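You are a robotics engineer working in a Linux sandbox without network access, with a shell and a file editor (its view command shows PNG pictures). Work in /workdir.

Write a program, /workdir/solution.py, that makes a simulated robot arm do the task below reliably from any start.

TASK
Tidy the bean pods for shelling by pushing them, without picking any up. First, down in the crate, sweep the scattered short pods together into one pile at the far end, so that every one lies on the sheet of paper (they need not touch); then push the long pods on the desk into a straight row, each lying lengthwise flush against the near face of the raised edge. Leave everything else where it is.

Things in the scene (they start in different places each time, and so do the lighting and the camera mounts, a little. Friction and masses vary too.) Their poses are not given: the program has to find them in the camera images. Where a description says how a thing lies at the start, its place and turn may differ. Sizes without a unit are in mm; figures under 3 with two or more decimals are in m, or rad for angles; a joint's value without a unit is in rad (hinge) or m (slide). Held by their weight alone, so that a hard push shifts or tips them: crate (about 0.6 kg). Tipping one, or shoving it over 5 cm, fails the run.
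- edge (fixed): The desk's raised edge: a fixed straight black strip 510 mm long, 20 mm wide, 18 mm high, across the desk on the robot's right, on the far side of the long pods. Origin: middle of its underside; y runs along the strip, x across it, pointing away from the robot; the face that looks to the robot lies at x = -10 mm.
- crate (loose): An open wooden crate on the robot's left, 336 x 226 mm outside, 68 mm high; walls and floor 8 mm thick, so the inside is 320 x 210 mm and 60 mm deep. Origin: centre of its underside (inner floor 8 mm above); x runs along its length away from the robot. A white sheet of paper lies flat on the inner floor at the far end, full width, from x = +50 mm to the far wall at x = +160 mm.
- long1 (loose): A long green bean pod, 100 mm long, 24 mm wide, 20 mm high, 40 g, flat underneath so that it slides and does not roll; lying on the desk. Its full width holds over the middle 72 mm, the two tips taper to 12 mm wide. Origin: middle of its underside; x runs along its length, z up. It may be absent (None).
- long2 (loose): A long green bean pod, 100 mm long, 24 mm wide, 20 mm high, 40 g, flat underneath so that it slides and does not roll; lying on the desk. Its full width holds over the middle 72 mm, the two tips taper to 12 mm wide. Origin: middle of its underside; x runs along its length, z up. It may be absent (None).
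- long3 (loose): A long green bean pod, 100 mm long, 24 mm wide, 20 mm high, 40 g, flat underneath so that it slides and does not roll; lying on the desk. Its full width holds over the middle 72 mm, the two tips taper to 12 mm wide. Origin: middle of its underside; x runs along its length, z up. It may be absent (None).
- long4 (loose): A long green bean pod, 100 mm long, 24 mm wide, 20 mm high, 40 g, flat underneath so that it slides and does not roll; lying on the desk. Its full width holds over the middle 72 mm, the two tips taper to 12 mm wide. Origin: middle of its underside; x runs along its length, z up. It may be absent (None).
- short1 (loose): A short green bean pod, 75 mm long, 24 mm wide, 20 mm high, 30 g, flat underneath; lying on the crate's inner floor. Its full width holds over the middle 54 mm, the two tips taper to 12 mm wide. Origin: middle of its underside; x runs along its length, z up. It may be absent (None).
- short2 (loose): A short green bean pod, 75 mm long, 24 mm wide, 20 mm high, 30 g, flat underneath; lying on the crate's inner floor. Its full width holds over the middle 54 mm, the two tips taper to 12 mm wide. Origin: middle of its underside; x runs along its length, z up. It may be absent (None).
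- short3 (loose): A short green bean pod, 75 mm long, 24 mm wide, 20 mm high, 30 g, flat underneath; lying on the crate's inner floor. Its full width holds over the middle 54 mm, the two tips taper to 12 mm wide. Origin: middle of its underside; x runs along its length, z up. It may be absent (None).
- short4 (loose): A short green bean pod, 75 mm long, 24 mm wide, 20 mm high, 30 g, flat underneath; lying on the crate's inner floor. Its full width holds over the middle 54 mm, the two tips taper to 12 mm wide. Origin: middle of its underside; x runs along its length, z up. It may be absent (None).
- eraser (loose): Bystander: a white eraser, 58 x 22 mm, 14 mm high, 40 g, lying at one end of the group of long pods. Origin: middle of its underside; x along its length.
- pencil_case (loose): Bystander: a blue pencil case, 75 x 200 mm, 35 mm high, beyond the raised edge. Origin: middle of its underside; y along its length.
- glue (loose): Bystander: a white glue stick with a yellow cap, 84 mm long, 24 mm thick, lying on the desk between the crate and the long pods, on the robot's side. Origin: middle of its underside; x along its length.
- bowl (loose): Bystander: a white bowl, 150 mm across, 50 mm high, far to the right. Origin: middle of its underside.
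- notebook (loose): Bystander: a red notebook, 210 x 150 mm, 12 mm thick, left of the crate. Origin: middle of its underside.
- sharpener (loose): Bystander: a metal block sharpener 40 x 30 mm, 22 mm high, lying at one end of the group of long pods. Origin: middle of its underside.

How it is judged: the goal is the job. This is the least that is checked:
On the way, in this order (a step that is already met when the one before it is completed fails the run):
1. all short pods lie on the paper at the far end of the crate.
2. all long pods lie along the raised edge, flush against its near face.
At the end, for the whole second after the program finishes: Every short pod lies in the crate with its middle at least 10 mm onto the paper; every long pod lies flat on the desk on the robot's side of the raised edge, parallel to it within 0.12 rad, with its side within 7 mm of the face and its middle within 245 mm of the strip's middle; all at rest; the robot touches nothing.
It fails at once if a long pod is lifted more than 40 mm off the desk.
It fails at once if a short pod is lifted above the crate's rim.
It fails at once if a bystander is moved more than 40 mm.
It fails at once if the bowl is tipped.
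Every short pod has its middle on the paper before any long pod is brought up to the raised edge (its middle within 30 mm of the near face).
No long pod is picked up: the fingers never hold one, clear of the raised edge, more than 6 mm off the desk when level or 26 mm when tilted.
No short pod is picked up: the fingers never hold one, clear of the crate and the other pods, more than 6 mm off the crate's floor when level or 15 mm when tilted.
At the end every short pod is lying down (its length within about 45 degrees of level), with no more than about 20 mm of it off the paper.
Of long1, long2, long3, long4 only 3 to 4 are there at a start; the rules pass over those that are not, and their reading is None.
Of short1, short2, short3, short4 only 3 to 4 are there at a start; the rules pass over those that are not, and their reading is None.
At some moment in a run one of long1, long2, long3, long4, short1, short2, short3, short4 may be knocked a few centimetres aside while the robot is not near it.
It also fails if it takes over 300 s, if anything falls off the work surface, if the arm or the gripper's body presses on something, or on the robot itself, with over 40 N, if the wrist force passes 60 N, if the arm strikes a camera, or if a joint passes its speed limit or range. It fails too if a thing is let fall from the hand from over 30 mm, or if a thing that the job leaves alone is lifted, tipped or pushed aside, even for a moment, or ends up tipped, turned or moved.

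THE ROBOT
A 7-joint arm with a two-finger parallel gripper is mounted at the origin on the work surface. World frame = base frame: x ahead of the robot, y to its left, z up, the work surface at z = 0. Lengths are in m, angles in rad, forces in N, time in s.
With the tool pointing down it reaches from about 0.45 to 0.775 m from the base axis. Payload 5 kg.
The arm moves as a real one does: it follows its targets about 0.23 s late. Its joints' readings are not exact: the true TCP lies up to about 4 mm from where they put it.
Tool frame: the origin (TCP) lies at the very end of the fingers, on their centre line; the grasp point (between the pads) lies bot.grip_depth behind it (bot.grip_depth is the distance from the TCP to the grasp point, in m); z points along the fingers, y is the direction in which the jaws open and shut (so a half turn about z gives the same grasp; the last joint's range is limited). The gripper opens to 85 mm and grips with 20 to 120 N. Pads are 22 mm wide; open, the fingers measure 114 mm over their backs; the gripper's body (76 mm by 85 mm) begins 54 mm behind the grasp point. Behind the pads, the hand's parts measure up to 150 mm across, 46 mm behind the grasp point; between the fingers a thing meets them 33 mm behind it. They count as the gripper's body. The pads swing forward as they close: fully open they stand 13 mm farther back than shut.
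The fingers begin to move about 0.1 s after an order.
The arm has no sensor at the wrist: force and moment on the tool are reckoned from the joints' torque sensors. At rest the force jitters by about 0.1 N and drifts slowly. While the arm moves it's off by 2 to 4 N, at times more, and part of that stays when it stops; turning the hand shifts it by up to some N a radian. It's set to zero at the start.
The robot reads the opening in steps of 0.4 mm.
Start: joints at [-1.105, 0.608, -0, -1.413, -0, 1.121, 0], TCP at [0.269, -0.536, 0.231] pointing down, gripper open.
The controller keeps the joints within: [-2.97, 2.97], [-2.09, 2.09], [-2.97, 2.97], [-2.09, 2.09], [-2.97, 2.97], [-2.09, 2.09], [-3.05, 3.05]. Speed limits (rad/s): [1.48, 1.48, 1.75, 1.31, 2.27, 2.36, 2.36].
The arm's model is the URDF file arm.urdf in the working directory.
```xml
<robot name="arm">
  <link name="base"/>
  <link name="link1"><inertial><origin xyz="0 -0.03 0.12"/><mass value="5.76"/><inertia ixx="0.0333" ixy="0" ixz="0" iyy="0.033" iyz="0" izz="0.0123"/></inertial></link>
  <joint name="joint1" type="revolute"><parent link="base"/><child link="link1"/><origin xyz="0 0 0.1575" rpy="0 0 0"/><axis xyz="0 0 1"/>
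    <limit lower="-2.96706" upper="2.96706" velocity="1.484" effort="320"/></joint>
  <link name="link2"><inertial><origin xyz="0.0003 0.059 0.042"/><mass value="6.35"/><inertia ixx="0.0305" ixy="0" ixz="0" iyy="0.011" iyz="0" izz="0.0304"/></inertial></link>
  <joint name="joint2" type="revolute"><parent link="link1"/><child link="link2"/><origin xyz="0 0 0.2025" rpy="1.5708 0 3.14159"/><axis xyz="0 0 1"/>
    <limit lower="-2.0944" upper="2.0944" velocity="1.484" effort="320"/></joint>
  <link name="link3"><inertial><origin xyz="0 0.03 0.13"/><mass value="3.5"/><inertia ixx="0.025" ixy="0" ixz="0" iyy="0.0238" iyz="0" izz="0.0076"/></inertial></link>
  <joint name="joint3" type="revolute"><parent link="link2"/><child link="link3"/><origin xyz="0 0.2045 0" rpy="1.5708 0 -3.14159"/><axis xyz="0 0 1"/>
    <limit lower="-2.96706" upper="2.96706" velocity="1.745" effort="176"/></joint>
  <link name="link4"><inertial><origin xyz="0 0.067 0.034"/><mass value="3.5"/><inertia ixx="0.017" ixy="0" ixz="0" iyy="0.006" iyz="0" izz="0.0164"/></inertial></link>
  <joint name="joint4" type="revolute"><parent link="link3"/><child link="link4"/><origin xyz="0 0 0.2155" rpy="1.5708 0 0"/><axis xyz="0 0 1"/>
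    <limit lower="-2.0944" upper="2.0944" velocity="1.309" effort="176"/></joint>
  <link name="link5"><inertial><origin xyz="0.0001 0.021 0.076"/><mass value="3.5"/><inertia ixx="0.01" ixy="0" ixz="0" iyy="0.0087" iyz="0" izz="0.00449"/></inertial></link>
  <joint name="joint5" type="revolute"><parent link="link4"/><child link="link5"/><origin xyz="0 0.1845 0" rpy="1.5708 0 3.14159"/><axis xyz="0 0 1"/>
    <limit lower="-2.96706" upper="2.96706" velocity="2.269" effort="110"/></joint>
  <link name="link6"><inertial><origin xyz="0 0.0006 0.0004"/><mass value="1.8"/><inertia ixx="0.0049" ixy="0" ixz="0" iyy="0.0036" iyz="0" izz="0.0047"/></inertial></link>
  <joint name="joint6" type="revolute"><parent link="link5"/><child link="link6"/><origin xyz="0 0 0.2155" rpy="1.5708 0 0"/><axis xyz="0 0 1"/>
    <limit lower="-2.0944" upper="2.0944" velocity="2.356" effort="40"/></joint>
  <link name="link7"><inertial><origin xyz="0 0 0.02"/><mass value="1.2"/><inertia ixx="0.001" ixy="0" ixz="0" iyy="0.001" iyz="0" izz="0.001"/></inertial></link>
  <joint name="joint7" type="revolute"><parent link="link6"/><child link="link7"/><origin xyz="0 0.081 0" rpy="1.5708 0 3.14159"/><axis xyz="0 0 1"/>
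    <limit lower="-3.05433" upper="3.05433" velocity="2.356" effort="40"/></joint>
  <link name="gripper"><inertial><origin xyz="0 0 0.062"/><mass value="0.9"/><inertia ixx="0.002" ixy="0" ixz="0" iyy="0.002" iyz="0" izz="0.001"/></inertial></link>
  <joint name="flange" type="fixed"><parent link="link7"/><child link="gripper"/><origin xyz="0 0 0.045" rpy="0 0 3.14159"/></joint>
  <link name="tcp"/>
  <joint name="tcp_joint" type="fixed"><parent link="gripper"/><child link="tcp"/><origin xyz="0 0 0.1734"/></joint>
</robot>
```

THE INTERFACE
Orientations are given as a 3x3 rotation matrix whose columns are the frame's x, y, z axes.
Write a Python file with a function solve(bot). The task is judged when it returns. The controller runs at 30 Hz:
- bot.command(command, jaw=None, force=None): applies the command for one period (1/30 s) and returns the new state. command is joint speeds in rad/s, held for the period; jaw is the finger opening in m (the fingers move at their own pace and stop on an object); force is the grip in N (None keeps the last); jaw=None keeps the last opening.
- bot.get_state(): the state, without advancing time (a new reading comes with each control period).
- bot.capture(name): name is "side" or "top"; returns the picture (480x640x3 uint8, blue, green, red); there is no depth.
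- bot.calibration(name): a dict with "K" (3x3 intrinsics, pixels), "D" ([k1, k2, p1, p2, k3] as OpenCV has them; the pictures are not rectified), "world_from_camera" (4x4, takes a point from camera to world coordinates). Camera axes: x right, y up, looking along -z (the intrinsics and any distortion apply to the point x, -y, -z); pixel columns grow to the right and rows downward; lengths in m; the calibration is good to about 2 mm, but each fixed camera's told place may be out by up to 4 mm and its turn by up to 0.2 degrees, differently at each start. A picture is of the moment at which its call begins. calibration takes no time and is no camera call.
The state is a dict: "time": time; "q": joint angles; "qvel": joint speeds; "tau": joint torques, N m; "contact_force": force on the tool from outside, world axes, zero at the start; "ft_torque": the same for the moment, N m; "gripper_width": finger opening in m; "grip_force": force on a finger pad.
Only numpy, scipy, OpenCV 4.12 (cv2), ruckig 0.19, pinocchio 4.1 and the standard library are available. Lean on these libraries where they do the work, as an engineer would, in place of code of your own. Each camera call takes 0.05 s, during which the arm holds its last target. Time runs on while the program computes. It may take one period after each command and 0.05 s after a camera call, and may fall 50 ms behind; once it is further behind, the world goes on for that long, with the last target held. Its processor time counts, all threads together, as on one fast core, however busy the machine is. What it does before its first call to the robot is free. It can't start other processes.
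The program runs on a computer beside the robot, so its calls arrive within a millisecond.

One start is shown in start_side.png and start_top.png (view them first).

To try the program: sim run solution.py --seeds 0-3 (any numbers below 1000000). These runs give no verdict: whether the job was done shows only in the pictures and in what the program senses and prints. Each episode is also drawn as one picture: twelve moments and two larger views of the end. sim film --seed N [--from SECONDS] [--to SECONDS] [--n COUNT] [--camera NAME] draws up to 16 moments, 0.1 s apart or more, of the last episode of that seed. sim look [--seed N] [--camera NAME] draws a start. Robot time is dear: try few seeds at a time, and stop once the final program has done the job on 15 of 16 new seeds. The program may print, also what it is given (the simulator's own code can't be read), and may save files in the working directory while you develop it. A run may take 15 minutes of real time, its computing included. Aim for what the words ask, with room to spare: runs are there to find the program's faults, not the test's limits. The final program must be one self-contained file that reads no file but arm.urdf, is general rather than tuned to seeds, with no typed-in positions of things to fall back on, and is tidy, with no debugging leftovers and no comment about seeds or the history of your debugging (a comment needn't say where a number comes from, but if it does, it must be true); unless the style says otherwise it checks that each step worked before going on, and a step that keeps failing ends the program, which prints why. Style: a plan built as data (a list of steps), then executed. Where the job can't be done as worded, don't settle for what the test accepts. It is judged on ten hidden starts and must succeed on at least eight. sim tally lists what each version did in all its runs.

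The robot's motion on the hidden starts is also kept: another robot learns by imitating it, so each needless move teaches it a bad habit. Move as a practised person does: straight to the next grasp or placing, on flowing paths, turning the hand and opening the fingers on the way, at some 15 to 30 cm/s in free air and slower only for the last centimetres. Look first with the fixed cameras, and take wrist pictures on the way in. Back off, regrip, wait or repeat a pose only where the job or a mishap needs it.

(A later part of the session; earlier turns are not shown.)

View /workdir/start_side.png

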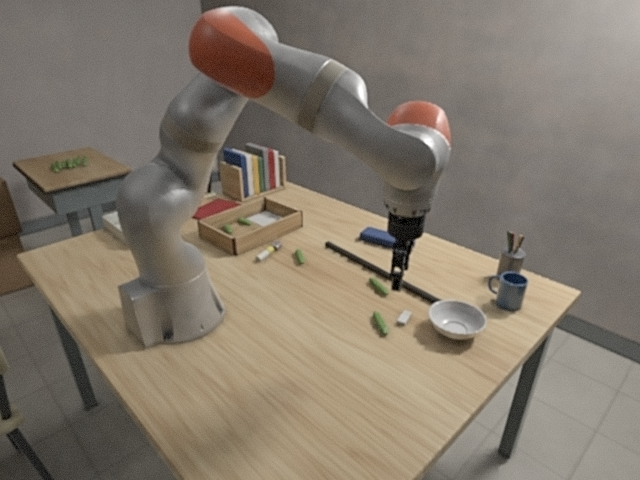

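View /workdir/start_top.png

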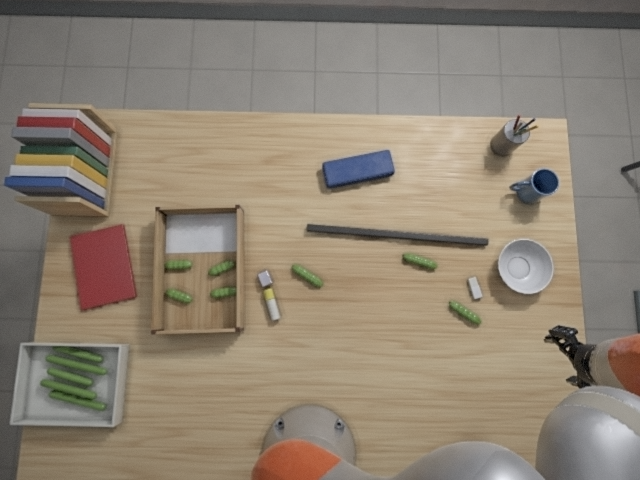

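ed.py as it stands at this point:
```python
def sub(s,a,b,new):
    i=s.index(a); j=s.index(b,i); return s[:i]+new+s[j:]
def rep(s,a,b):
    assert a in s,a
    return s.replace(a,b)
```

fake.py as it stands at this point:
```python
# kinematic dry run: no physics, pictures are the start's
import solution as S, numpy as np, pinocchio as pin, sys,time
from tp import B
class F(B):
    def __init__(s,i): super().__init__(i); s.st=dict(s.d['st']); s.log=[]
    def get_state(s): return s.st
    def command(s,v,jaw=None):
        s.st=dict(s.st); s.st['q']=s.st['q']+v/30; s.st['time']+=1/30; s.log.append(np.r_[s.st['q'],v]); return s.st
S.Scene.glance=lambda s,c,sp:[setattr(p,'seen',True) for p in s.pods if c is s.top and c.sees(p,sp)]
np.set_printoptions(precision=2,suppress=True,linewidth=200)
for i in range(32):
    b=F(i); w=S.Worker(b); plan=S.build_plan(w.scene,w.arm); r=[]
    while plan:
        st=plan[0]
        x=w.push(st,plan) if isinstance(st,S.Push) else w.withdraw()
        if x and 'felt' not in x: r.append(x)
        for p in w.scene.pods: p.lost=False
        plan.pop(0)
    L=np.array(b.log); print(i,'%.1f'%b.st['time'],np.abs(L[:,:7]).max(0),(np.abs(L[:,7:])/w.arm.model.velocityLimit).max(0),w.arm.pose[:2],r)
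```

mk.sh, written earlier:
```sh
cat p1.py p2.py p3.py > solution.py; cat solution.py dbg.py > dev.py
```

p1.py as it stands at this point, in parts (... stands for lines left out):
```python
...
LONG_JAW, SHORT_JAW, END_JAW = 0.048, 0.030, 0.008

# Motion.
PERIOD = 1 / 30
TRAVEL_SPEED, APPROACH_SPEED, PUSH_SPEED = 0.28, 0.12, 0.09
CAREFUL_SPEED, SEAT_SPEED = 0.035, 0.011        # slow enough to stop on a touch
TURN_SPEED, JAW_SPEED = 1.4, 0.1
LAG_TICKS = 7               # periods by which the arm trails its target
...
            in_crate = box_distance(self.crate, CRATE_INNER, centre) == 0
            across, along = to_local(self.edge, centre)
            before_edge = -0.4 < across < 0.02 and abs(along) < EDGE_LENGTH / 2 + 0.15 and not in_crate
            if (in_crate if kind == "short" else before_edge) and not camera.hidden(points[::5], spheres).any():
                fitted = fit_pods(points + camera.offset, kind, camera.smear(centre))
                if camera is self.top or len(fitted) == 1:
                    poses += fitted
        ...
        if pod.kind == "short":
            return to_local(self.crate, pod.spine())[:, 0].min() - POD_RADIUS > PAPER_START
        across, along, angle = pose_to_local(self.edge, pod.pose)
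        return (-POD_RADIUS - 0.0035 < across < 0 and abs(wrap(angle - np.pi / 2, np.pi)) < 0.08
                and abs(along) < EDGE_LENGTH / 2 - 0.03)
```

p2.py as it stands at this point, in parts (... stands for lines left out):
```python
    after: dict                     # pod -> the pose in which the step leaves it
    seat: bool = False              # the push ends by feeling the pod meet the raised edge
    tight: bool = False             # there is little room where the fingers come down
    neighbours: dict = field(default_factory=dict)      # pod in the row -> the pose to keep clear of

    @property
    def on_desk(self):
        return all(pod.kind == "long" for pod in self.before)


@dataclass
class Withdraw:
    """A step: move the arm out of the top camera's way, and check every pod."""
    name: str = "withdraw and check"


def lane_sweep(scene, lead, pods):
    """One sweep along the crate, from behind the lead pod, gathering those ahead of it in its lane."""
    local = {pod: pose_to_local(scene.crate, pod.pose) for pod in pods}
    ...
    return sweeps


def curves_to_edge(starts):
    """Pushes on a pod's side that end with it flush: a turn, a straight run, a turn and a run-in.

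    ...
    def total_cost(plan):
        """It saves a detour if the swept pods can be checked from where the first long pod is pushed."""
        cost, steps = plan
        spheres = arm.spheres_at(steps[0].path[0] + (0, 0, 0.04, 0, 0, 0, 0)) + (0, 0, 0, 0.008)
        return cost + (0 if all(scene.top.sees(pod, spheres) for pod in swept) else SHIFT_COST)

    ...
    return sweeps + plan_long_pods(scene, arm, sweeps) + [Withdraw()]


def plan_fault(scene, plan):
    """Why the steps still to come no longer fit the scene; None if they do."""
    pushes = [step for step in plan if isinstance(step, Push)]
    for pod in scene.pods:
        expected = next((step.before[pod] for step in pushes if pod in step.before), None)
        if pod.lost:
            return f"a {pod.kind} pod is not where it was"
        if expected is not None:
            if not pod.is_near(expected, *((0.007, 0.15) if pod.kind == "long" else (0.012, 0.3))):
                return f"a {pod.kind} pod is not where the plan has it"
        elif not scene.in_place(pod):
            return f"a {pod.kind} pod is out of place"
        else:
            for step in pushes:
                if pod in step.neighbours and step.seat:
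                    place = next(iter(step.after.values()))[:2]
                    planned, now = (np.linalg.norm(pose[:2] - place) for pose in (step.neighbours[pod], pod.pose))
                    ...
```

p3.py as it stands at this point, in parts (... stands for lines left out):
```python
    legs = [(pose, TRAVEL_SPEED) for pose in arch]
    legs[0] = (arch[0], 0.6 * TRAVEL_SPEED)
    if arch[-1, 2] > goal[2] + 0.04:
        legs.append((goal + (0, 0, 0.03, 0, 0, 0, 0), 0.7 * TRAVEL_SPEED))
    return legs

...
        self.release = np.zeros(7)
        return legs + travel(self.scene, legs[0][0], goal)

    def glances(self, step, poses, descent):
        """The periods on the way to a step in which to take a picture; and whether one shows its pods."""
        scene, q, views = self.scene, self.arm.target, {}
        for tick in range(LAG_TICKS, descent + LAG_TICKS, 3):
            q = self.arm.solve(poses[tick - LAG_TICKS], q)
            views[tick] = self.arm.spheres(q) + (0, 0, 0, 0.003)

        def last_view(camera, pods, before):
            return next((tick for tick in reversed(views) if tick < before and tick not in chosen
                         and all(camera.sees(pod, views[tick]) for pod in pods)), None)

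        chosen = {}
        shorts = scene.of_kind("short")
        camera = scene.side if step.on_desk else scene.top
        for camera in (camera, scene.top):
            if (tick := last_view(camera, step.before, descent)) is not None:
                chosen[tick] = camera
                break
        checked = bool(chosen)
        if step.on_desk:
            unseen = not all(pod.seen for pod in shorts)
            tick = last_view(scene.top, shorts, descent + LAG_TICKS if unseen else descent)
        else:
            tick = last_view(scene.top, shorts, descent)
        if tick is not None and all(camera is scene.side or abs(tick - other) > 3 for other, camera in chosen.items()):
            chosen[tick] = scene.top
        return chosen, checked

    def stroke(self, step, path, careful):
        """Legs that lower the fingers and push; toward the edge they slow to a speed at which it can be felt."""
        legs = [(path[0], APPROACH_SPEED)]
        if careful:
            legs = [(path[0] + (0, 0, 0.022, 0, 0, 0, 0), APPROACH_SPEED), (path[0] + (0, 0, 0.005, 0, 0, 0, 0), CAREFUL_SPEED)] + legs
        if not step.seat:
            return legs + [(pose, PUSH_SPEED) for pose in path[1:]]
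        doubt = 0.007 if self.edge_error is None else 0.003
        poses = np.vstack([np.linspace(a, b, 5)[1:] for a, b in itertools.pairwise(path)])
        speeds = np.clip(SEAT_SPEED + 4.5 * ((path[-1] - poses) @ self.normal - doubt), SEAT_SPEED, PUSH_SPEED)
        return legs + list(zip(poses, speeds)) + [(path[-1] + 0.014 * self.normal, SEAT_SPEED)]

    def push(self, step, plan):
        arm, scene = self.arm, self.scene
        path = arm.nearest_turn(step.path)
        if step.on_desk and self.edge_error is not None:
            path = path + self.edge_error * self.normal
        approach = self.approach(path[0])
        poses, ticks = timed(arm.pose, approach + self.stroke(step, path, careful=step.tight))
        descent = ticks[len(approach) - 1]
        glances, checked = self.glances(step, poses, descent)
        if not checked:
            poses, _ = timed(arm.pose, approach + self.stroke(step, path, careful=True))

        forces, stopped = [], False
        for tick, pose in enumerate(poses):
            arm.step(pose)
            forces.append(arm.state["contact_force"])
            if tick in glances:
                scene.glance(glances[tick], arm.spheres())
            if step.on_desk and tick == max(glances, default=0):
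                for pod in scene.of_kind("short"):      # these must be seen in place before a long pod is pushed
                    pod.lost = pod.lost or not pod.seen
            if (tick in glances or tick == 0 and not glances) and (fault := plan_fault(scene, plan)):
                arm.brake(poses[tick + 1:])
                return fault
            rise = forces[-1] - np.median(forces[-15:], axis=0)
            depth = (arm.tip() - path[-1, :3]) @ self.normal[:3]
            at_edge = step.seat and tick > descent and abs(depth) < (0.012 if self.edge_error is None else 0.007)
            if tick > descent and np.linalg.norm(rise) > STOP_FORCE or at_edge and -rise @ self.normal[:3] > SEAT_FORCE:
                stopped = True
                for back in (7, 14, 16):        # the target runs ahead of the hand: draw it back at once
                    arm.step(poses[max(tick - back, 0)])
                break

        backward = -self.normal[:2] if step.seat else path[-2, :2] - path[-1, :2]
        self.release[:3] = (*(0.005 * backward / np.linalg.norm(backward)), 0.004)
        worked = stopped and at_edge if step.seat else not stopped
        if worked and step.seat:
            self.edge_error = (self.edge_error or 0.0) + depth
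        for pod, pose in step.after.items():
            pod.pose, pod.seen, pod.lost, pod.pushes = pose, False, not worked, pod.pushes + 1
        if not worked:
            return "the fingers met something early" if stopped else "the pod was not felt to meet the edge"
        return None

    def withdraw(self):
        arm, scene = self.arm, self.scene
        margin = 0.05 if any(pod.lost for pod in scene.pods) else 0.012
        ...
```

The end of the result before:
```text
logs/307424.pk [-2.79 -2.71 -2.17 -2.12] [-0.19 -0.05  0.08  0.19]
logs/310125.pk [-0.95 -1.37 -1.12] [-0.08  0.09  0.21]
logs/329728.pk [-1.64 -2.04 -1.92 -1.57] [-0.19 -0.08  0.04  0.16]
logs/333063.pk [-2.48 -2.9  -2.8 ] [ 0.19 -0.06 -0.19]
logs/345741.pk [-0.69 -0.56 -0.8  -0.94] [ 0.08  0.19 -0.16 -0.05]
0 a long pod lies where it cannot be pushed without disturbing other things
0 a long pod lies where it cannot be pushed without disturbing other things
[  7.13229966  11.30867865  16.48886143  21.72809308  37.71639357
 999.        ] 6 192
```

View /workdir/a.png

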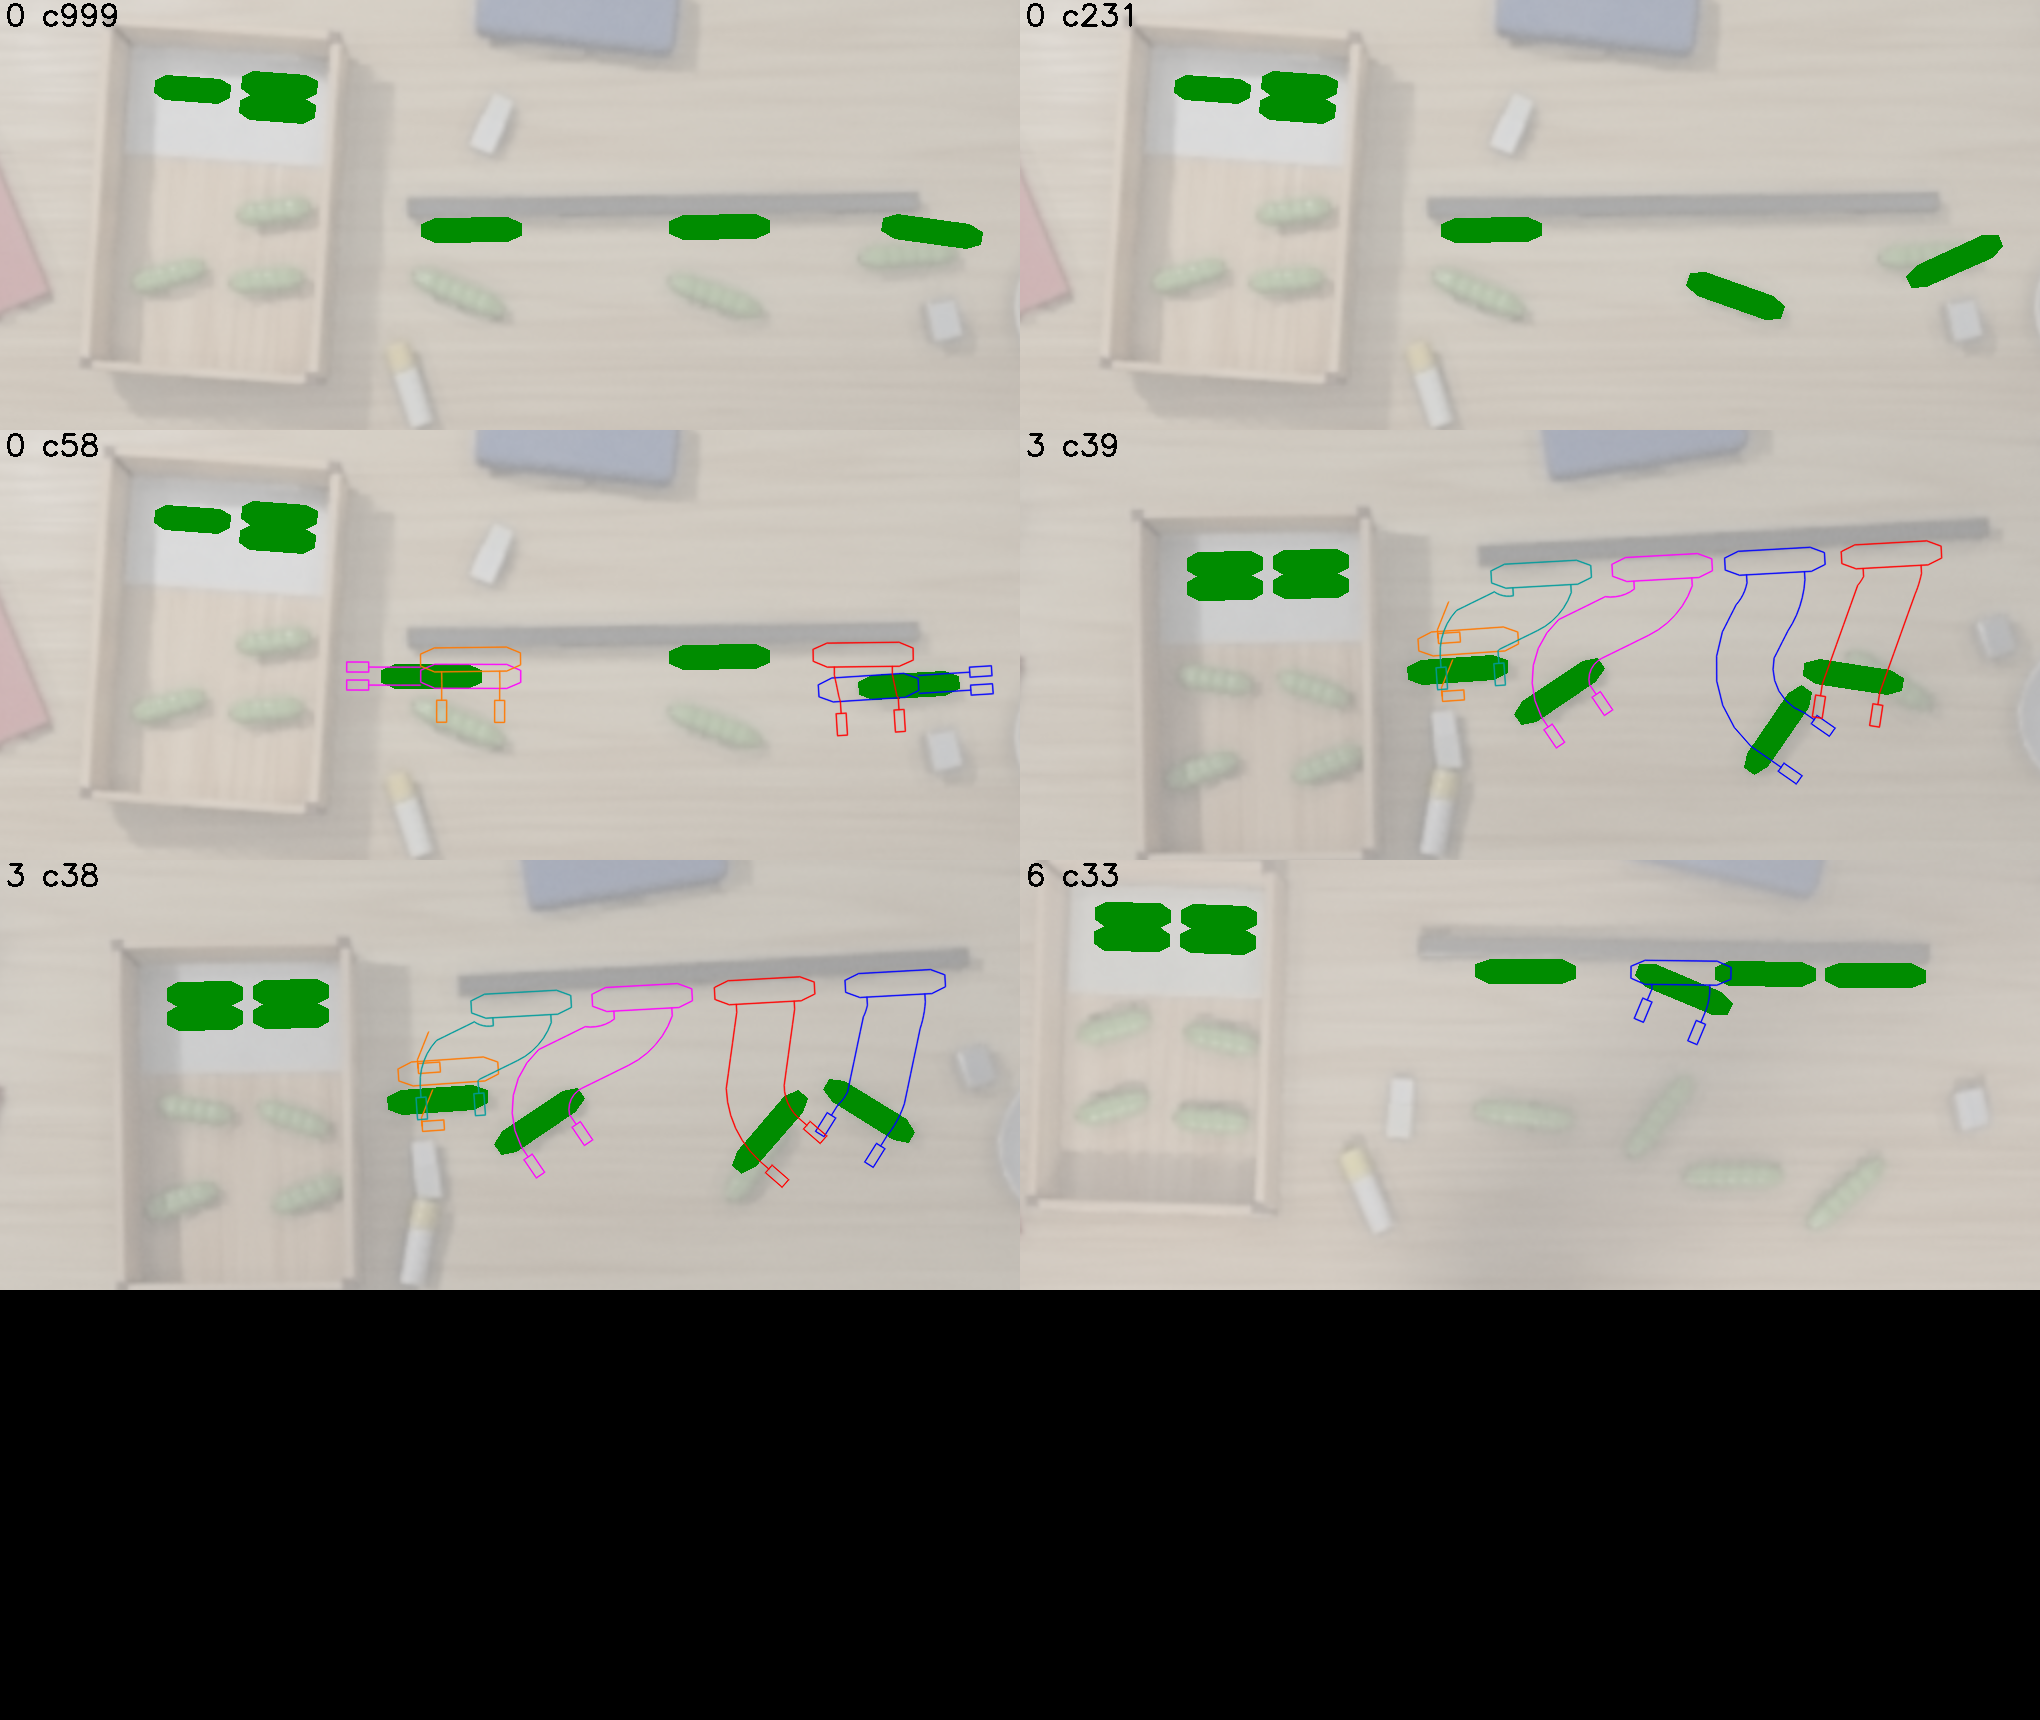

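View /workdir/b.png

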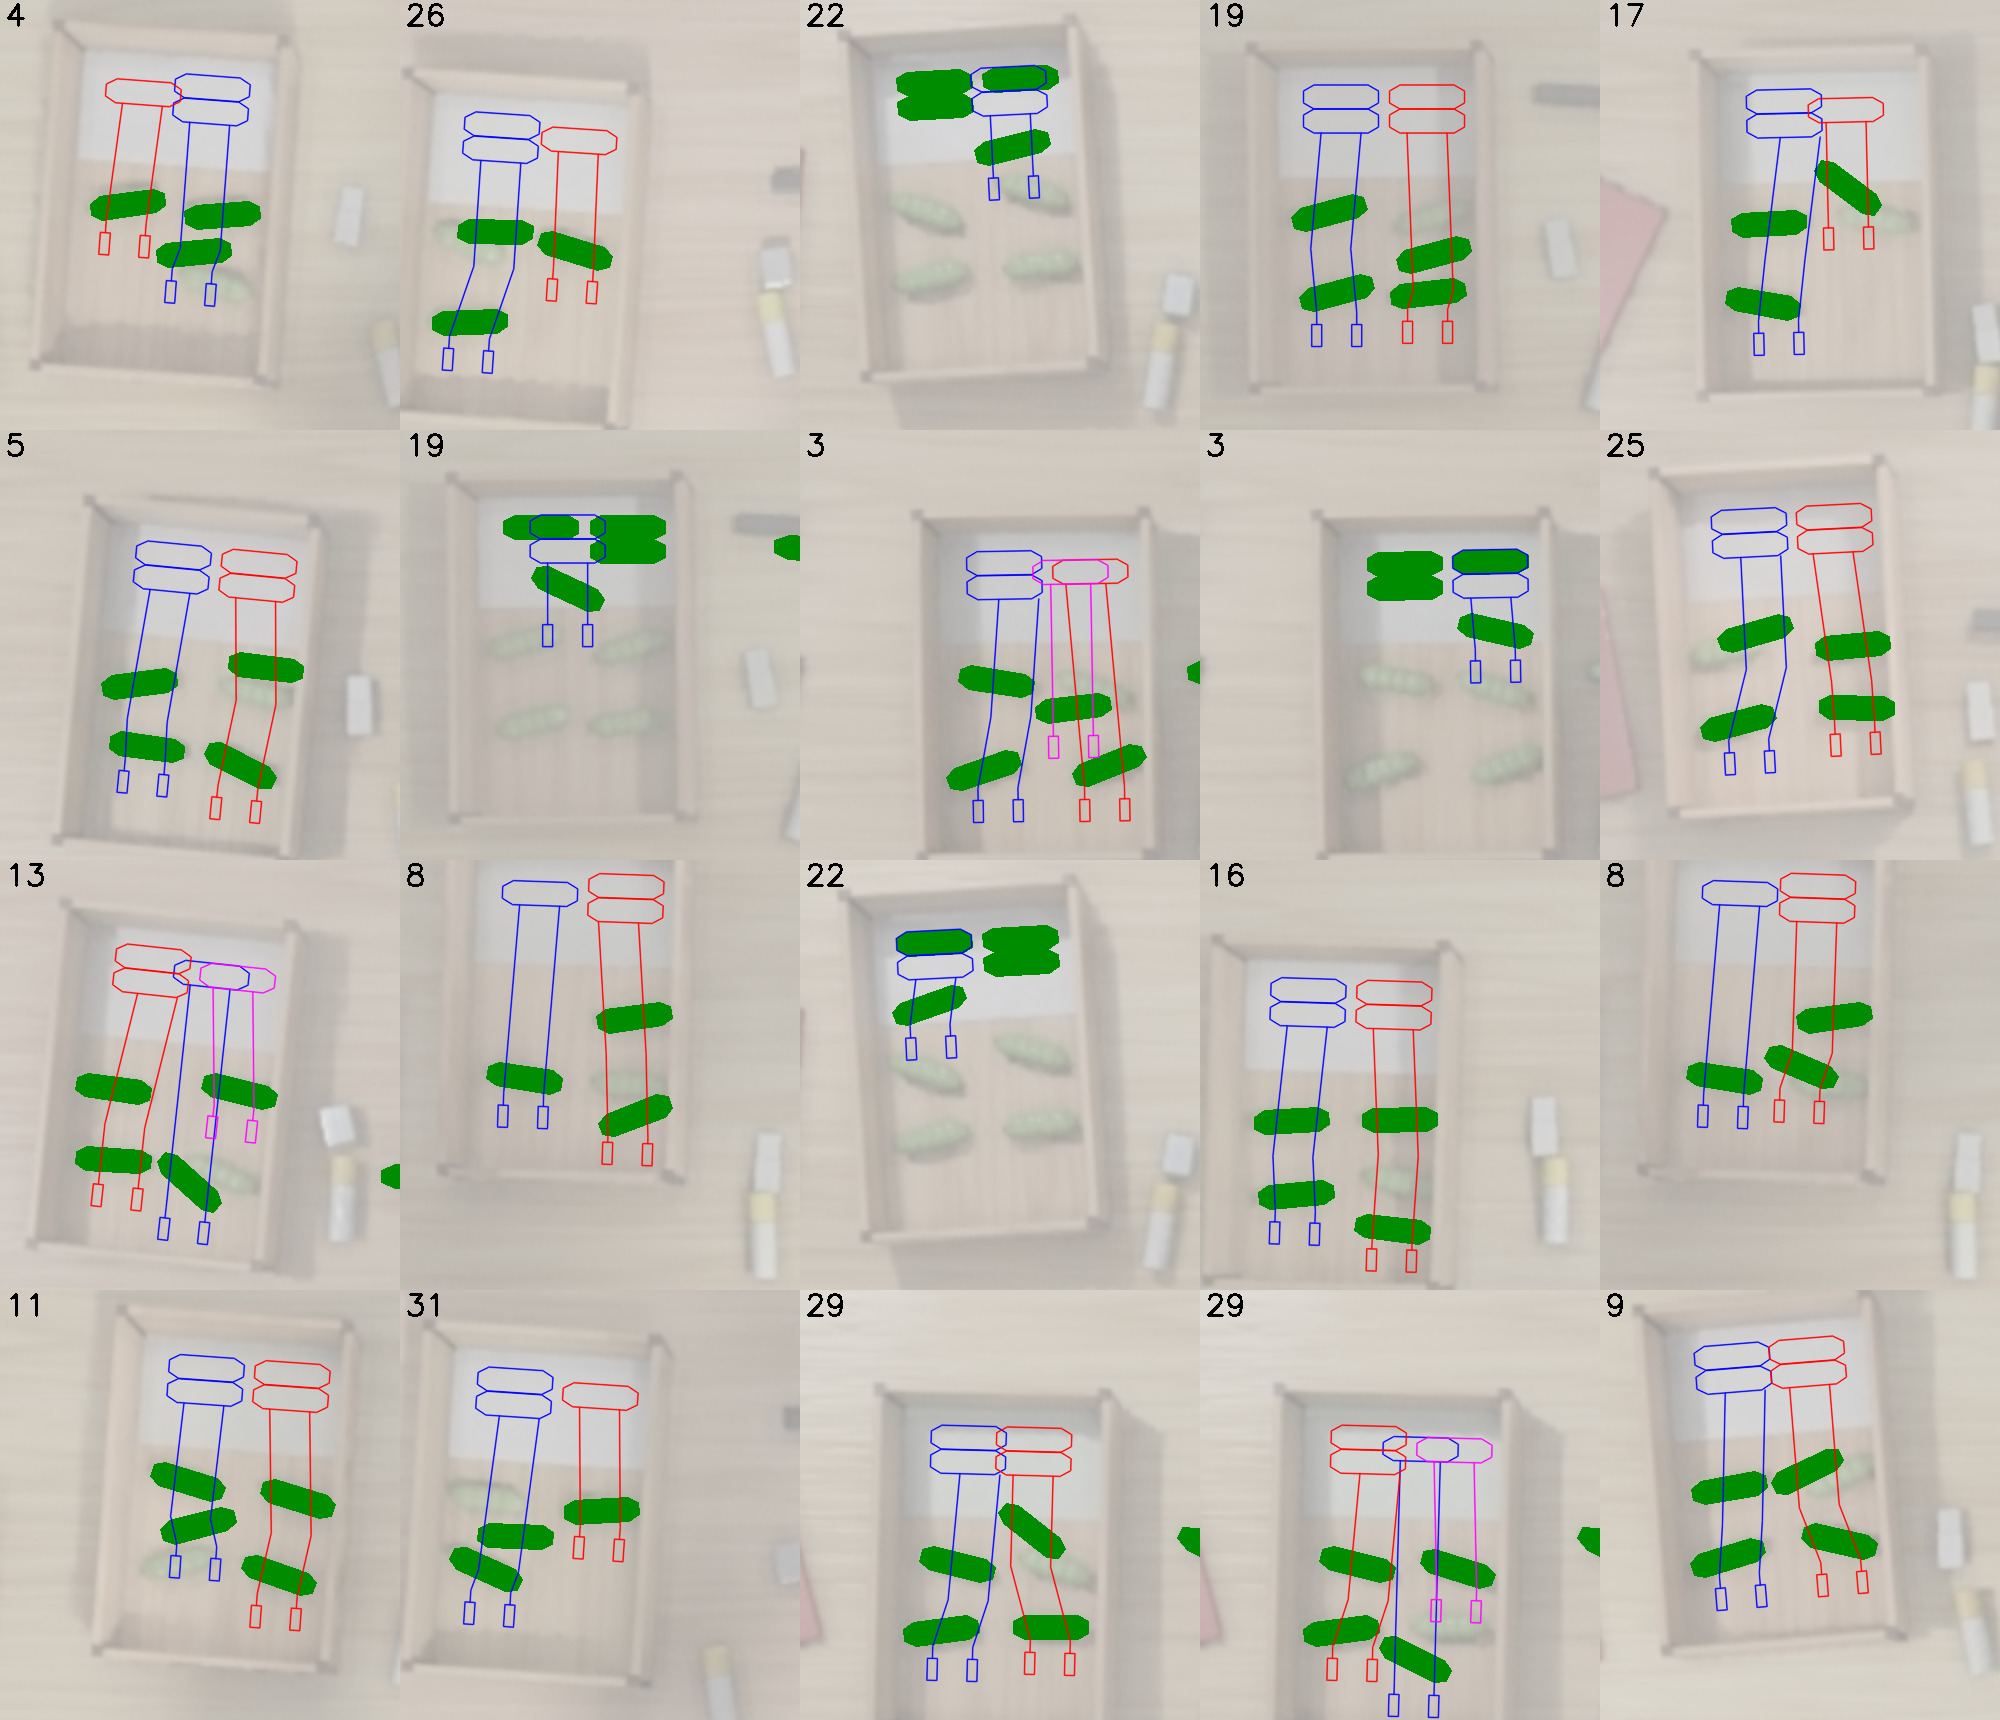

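```bash
cd /workdir; python - <<'E'
from ed import *
s=open('p1.py').read()
s=rep(s,"-POD_RADIUS - 0.0035 < across","-POD_RADIUS - 0.003 < across")
s=rep(s,"""            if (in_crate if kind == "short" else before_edge) and not camera.hidden(points[::5], spheres).any():
""","""            clear = not camera.hidden(points[::5], spheres + (0, 0, 0, 0.004)).any()
            if clear and (in_crate if kind == "short" else before_edge):
""")
open('p1.py','w').write(s)
s=open('p2.py').read()
s=sub(s,"def lane_sweep","def curves_to_edge",'''def lane_of(lead, local):
    """The lead pod and, in order, those ahead that it can be steered squarely onto."""
    lane = [lead]
    for pod in sorted(local, key=lambda pod: local[pod][0]):
        ahead, aside = local[pod][:2] - local[lane[-1]][:2]
        if ahead > 0 and abs(aside) < 0.026 + 0.3 * np.clip(ahead - 4 * POD_RADIUS, 0, 0.04):
            lane.append(pod)
    return lane


def lane_sweep(scene, lead, pods):
    """One sweep along the crate, from behind the lead pod, that gathers those ahead of it in its lane."""
    local = {pod: pose_to_local(scene.crate, pod.pose) for pod in pods}
    lane = lane_of(lead, local)
    crosswise = {pod: abs(np.sin(local[pod][2])) > 0.5 for pod in lane}
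    depths = np.array([2 * POD_RADIUS if crosswise[pod] else POD_LENGTH["short"] for pod in lane])
    if crosswise[lead]:
        jaw, most_lean, y = SHORT_JAW, 0.14, local[lead][1]
    else:
        jaw, most_lean, y = END_JAW, 0.35, min(to_local(scene.crate, lead.spine(2)), key=lambda end: end[0])[1]

    # Near a wall the wrist leans inward, so that the knuckles clear the rim.
    rise = CRATE_RIM - CRATE_WALL - TIP_HEIGHT
    upright = CRATE_INNER - (0.020, KNUCKLE_REACH + jaw / 2) - 0.010
    limit = upright + most_lean * rise
    off_centre = np.clip(y, -limit[1], limit[1]) - y

    def hand(x, y):
        point = np.clip((x - PAD_HALF_WIDTH, y + off_centre), -limit, limit)
        lean = (np.clip(point, -upright, upright) - point) / rise
        return [*to_world(scene.crate, point), CRATE_WALL + TIP_HEIGHT, scene.crate[2],
                *rotate(lean, scene.crate[2]), jaw]

    def blocked(x):
        span = y + off_centre + np.linspace(-1, 1, 9) * (jaw / 2 + FINGER_THICKNESS)
        depth = x - np.linspace(0, STANDOFF + 2 * PAD_HALF_WIDTH, 4)
        fingers = to_world(scene.crate, list(itertools.product(depth, span)))
        return min(pod.distance(fingers).min() for pod in pods) < 0

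    contact = local[lead][0]
    while blocked(contact):
        contact -= 0.002
    stop = np.clip(CRATE_INNER[0] - 0.018 - depths.sum(), max(PAPER_START, contact) + 0.012, 0.108)
    stations = [(contact - STANDOFF, y), (contact, y)]
    # The lead pod is steered into line with the next one, and the lane then to its side of the pile.
    if len(lane) > 1 and contact + 0.01 < (meet := local[lane[1]][0] - 3 * POD_RADIUS) < stop - 0.01:
        room = 0.3 * (meet - contact)
        y += np.clip(local[lane[1]][1] - y, -room, room)
        stations.append((meet, y))
    room = 0.2 * (stop - stations[-1][0])
    y += np.clip(np.copysign(POD_LENGTH["short"] / 2 + 0.0055, y) - y, -room, room)
    stations.append((stop, y))

    after = {pod: pose_to_world(scene.crate, np.array([x, y, np.pi / 2 if crosswise[pod] else 0.0]))
             for pod, x in zip(lane, stop + np.cumsum(depths) - depths / 2)}
    brushed = [pod for pod in pods if pod not in lane and not scene.in_place(pod)
               and abs(local[pod][1] - np.interp(local[pod][0], *np.transpose(stations))) < 0.9 * POD_LENGTH["short"]]
    return Push(f"sweep {len(lane)} short pod(s) onto the paper", np.array([hand(*point) for point in stations]),
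                {pod: pod.pose for pod in lane}, after, brushed=brushed,
                tight=contact - STANDOFF - PAD_HALF_WIDTH < -upright[0])


def plan_short_pods(scene):
    """Sweeps for the short pods that are off the paper; the lane nearest the long pods comes last."""
    pods, sweeps = scene.of_kind("short"), []
    while waiting := [pod for pod in pods if not scene.in_place(pod)]:
        lead = min(waiting, key=lambda pod: to_local(scene.crate, pod.pose[:2])[0])
        sweeps.append(lane_sweep(scene, lead, pods))
        pods = [pod for pod in pods if pod not in sweeps[-1].after]
    if len(sweeps) == 2 and not sweeps[0].brushed:
        sweeps.sort(key=lambda sweep: -to_local(scene.crate, sweep.path[0, :2])[1])
    return sweeps


''')
s=rep(s,"""    neighbours: dict""","""    brushed: list = field(default_factory=list)         # other pods that the step may well shift
    neighbours: dict""")
s=sub(s,"def plan_fault","\0" if 0 else "    return None",'''def plan_fault(scene, plan):
    """Why the steps still to come no longer fit the scene; None if they do."""
    pushes = [step for step in plan if isinstance(step, Push)]
    for pod in scene.pods:
        if pod.lost:
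            return f"the place of a {pod.kind} pod is in doubt"
        expected = next((step.before[pod] for step in pushes if pod in step.before), None)
        if expected is None and not scene.in_place(pod):
            return f"a {pod.kind} pod is out of place"
        tolerance = (0.007, 0.15) if pod.kind == "long" else (0.012, 0.3)
        if expected is not None and not pod.is_near(expected, *tolerance):
            return f"a {pod.kind} pod is not where the plan has it"
        if expected is None and any(step.crowded_by(pod) for step in pushes):
            return "a long pod in the row has shifted into the next one's way"
''')
s=rep(s,"""        return all(pod.kind == "long" for pod in self.before)
""","""        return all(pod.kind == "long" for pod in self.before)

    def crowded_by(self, pod):
        \"\"\"Whether a pod in the row has come nearer than was planned to the place this step fills.\"\"\"
        if pod not in self.neighbours:
            return False
        (place,) = self.after.values()
        planned, now = (np.linalg.norm(pose[:2] - place[:2]) for pose in (self.neighbours[pod], pod.pose))
        return now < min(planned - 0.009, POD_LENGTH["long"] + 0.03)
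""")
open('p2.py','w').write(s)

s=open('p3.py').read()
s=sub(s,"    def glances(self","    def withdraw(",'''    def glances(self, step, poses, descent):
        """When on the way to a step to take which picture (period -> camera); and whether one shows its pods."""
        scene, q, views, chosen = self.scene, self.arm.target, {}, {}
        for tick in range(LAG_TICKS, descent + LAG_TICKS, 3):
            q = self.arm.solve(poses[tick - LAG_TICKS], q)
            views[tick] = self.arm.spheres(q) + (0, 0, 0, 0.005)

        def choose(camera, pods, deadline):
            for tick in reversed(views):
                if tick < deadline and all(camera.sees(pod, views[tick]) for pod in pods):
                    if chosen.setdefault(tick, camera) is camera:
                        return True
            return False

        checked = step.on_desk and choose(scene.side, step.before, descent) or choose(scene.top, step.before, descent)
        shorts = scene.of_kind("short")
        swept = step.on_desk and not all(pod.seen for pod in shorts)
        choose(scene.top, shorts, descent + LAG_TICKS if swept else descent)
        return chosen, checked

    def stroke(self, step, path, careful):
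        """Legs that lower the fingers and push; toward the edge they slow to a speed at which it can be felt."""
        legs = [(path[0], APPROACH_SPEED)]
        if careful:
            legs = [(path[0] + 0.022 * UP, APPROACH_SPEED), (path[0] + 0.005 * UP, CAREFUL_SPEED)] + legs
        if not step.seat:
            return legs + [(pose, PUSH_SPEED) for pose in path[1:]]
        doubt = 0.006 if self.edge_error is None else 0.003
        poses = np.vstack([np.linspace(a, b, 5)[1:] for a, b in itertools.pairwise(path)])
        speeds = np.clip(SEAT_SPEED + 4.5 * ((path[-1] - poses) @ self.normal - doubt), SEAT_SPEED, PUSH_SPEED)
        return legs + list(zip(poses, speeds)) + [(path[-1] + 0.014 * self.normal, SEAT_SPEED)]

    def push(self, step, plan):
        arm, scene = self.arm, self.scene
        path = arm.nearest_turn(step.path)
        if step.on_desk and self.edge_error is not None:
            path = path + self.edge_error * self.normal
        approach = self.approach(path[0])
        poses, ticks = timed(arm.pose, approach + self.stroke(step, path, careful=step.tight))
        descent = ticks[len(approach) - 1]
        glances, checked = self.glances(step, poses, descent)
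        if not checked:
            poses, _ = timed(arm.pose, approach + self.stroke(step, path, careful=True))
        last_glance = max(glances, default=0)

        forces, ending = [], "free"
        for tick, pose in enumerate(poses):
            arm.step(pose)
            forces.append(arm.state["contact_force"])
            if tick in glances:
                scene.glance(glances[tick], arm.spheres())
            if tick == last_glance and step.on_desk:
                for pod in scene.of_kind("short"):      # these must be seen in place before a long pod is pushed
                    pod.lost = pod.lost or not pod.seen
            if (tick in glances or tick == last_glance) and (fault := plan_fault(scene, plan)):
                arm.brake(poses[tick + 1:])
                return fault
            if tick > descent and (ending := self.feel(step, path[-1], forces)) != "free":
                for back in (7, 14, 16):        # the target runs ahead of the hand: draw it back at once
                    arm.step(poses[max(tick - back, 0)])
                break

        backward = -self.normal[:2] if step.seat else path[-2, :2] - path[-1, :2]
        self.release[:3] = (*(0.005 * backward / np.linalg.norm(backward)), 0.004)
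        worked = ending == ("seated" if step.seat else "free")
        for pod, pose in step.after.items():
            pod.pose, pod.seen, pod.lost, pod.pushes = pose, False, not worked, pod.pushes + 1
        for pod in step.brushed:
            pod.lost = True
        if not worked:
            return "the fingers met something" if ending == "blocked" else "the pod was not felt to meet the edge"
        return plan_fault(scene, plan[1:])

    def feel(self, step, end, forces):
        """What a sudden rise in force says: 'free', 'seated' against the edge, or 'blocked'."""
        rise = forces[-1] - np.median(forces[-15:], axis=0)
        depth = (self.arm.tip() - end[:3]) @ self.normal[:3]
        at_edge = step.seat and abs(depth) < (0.012 if self.edge_error is None else 0.007)
        if at_edge and -rise @ self.normal[:3] > SEAT_FORCE:
            self.edge_error = (self.edge_error or 0.0) + depth
            return "seated"
        return "blocked" if np.linalg.norm(rise) > STOP_FORCE else "free"

''')
s=rep(s,"goal + (0, 0, 0.03, 0, 0, 0, 0)","goal + 0.03 * UP")
open('p3.py','w').write(s)
s=open('p2.py').read()
s=rep(s,"steps[0].path[0] + (0, 0, 0.04, 0, 0, 0, 0)) + (0, 0, 0, 0.008)","steps[0].path[0] + 0.04 * UP) + (0, 0, 0, 0.010)")
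open('p2.py','w').write(s)
s=open('p1.py').read()
s=rep(s,"PERIOD = 1 / 30\n","PERIOD = 1 / 30\nUP = np.eye(7)[2]           # added to a hand pose, raises it\n")
open('p1.py','w').write(s)
E
sh mk.sh; python fake.py | awk '{print $1,$2,$NF}' | tr '\n' ';'; python fuzz.py short; sim run dev.py --seeds 100-103 > o1.txt; cat o1.txt
```

```text
0 29.1 [];1 28.8 [];2 26.5 [];3 39.0 [];4 28.4 [];5 30.6 [];6 37.4 [];7 35.2 [];8 38.2 [];9 38.8 [];10 38.6 [];11 33.1 [];12 39.8 [];13 36.8 [];14 38.2 [];15 28.4 [];16 29.3 [];17 29.2 [];18 28.6 [];19 38.6 [];20 32.4 [];21 26.8 [];22 34.4 [];23 37.8 [];24 30.9 [];25 27.4 [];26 32.5 [];27 29.2 [];28 28.7 [];29 29.0 [];30 33.5 [];31 32.4 [];seed 100: ran (30.52 s, 0.36 s of it while the program computed)
  peaks (forces smoothed over 0.04 s; joint_speed as a share of its limit): {'wrist_N': 14.41, 'joint_speed': 0.66}
  printed:
      0.0 s: sweep 2 short pod(s) onto the paper
               glance top vis 111000
               glance top vis 101100
      7.2 s: sweep 1 short pod(s) onto the paper
     11.3 s: push a long pod to the edge
               glance side vis 111111
               glance top vis 111000 s*:(-7,7,1) s*:(-7,-4,0) s*:(18,25,1)
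             edge_error 2.2
     16.2 s: push a long pod to the edge
               glance top vis 111001
               glance side vis 111101
             edge_error 1.4
     20.1 s: shift a long pod
               glance top vis 111100 l*:(0,0,-0) l*:(-0,-5,1)
               glance side vis 100111
     23.7 s: push a long pod to the edge
               glance side vis 111110
               glance top vis 111100
             edge_error 2.9
     27.3 s: withdraw and check
               glance top vis 111111 s*:(0,-0,-0) s*:(0,0,-0) s*:(0,-0,-0) l*:(-0,0,-0) l*:(0,8,-1) l*:(0,1,0)
    Done: the short pods are on the paper, and the long pods in a row along the edge.
    END t=29.2 long (-0.1,-21,-0.1) (-0.2,93,-0.1) (-0.3,206,0.2) short (99,50,1) (113,-46,0) (148,68,1)
    log 336111
seed 101: ran (32.48 s, 0.62 s of it while the program computed)
  peaks (forces smoothed over 0.04 s; joint_speed as a share of its limit): {'wrist_N': 18.5, 'joint_speed': 0.77}
  printed:
      0.0 s: sweep 1 short pod(s) onto the paper
               glance top vis 1111010
               glance top vis 0101011
      7.1 s: sweep 2 short pod(s) onto the paper
     11.2 s: push a long pod to the edge
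               glance side vis 1111111
               glance top vis 1111000 s*:(-3,6,3) s*:(-5,-1,-0) s*:(-5,-1,2)
             edge_error 0.5
     16.5 s: push a long pod to the edge
               glance top vis 1111000
               glance side vis 1111111
             edge_error 0.9
     20.6 s: push a long pod to the edge
               glance top vis 1110101 l*:(1,2,0) l*:(1,3,-1)
               glance side vis 1111010
             edge_error 0.0
     25.1 s: push a long pod to the edge
               glance top vis 1110111 l*:(2,2,0)
               glance side vis 1111100
             edge_error -0.3
     29.7 s: withdraw and check
               glance top vis 1111111 s*:(-0,1,-1) s*:(-0,0,0) s*:(-0,-1,1) l*:(2,-2,-1) l*:(-0,-1,0) l*:(-0,-0,-1) l*:(-0,1,-0)
    Done: the short pods are on the paper, and the long pods in a row along the edge.
    END t=31.2 long (-1.7,-149,-0.5) (-1.3,197,0.1) (-1.5,-30,-0.1) (-1.5,82,-0.0) short (103,-37,1) (114,43,-0) (124,-46,1)
    log 325150
seed 102: ran (34.57 s, 0.7 s of it while the program computed)
  peaks (forces smoothed over 0.04 s; joint_speed as a share of its limit): {'wrist_N': 15.15, 'joint_speed': 0.68}
  printed:
      0.0 s: sweep 2 short pod(s) onto the paper
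               glance top vis 11111000
               glance top vis 10101110
      7.4 s: sweep 2 short pod(s) onto the paper
     11.3 s: shift a long pod
               glance side vis 11111111
               glance top vis 11110000 s*:(-1,4,-1) s*:(0,1,8) s*:(-3,8,-1) s*:(-1,3,10)
     14.5 s: push a long pod to the edge
               glance top vis 11111010
             edge_error -2.1
     18.2 s: shift a long pod
               glance top vis 11110001 l*:(2,4,-0)
               glance side vis 11111010
     21.0 s: push a long pod to the edge
               glance top vis 11110000
             edge_error -2.9
     24.7 s: push a long pod to the edge
               glance top vis 11110001
               glance side vis 11111011
             edge_error -4.0
     28.1 s: push a long pod to the edge
               glance top vis 11110101 l*:(1,1,-0)
               glance side vis 11111001
             edge_error -5.0
     31.9 s: withdraw and check
               glance top vis 11111111 s*:(-0,-1,-2) s*:(0,1,-1) s*:(0,-0,-0) s*:(0,-2,1) l*:(1,3,0) l*:(0,-0,-0) l*:(1,-1,-0) l*:(0,0,0)
    Done: the short pods are on the paper, and the long pods in a row along the edge.
    END t=33.2 long (-0.8,-194,0.3) (-1.5,37,-0.4) (-1.4,-79,-0.3) (-1.9,152,-0.1) short (105,46,-2) (106,-42,9) (127,51,2) (129,-41,10)
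    log 318243
seed 103: ran (28.93 s, 0.17 s of it while the program computed)
  peaks (forces smoothed over 0.04 s; joint_speed as a share of its limit): {'wrist_N': 16.71, 'joint_speed': 0.69}
  printed:
      0.0 s: sweep 1 short pod(s) onto the paper
               glance top vis 111010
               glance top vis 100011
      6.8 s: sweep 2 short pod(s) onto the paper
     10.8 s: push a long pod to the edge
               glance side vis 000111
               glance top vis 111010 s*:(-4,1,0) s*:(-4,-11,-31) s*:(-9,-20,-33)
             edge_error 1.4
     16.8 s: push a long pod to the edge
               glance top vis 111100 l*:(1,2,0)
               glance side vis 111011
             edge_error 0.6
     21.3 s: push a long pod to the edge
               glance top vis 111101 l*:(1,2,0)
               glance side vis 111010
             edge_error 0.0
     26.2 s: withdraw and check
               glance top vis 111111 s*:(-0,-0,-0) s*:(-1,-10,0) s*:(3,-1,1) l*:(-0,-0,0) l*:(2,0,1) l*:(0,0,-0)
    Done: the short pods are on the paper, and the long pods in a row along the edge.
    END t=27.6 long (-1.2,116,0.3) (-1.7,-162,0.7) (-1.0,-31,0.1) short (116,44,0) (100,-64,-30) (125,-64,-30)
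    log 330335
seed 100 drawn, picture: /workdir/pics/film_41_100.png
seed 101 drawn, picture: /workdir/pics/film_41_101.png
seed 102 drawn, picture: /workdir/pics/film_41_102.png
seed 103 drawn, picture: /workdir/pics/film_41_103.png
4 run
```

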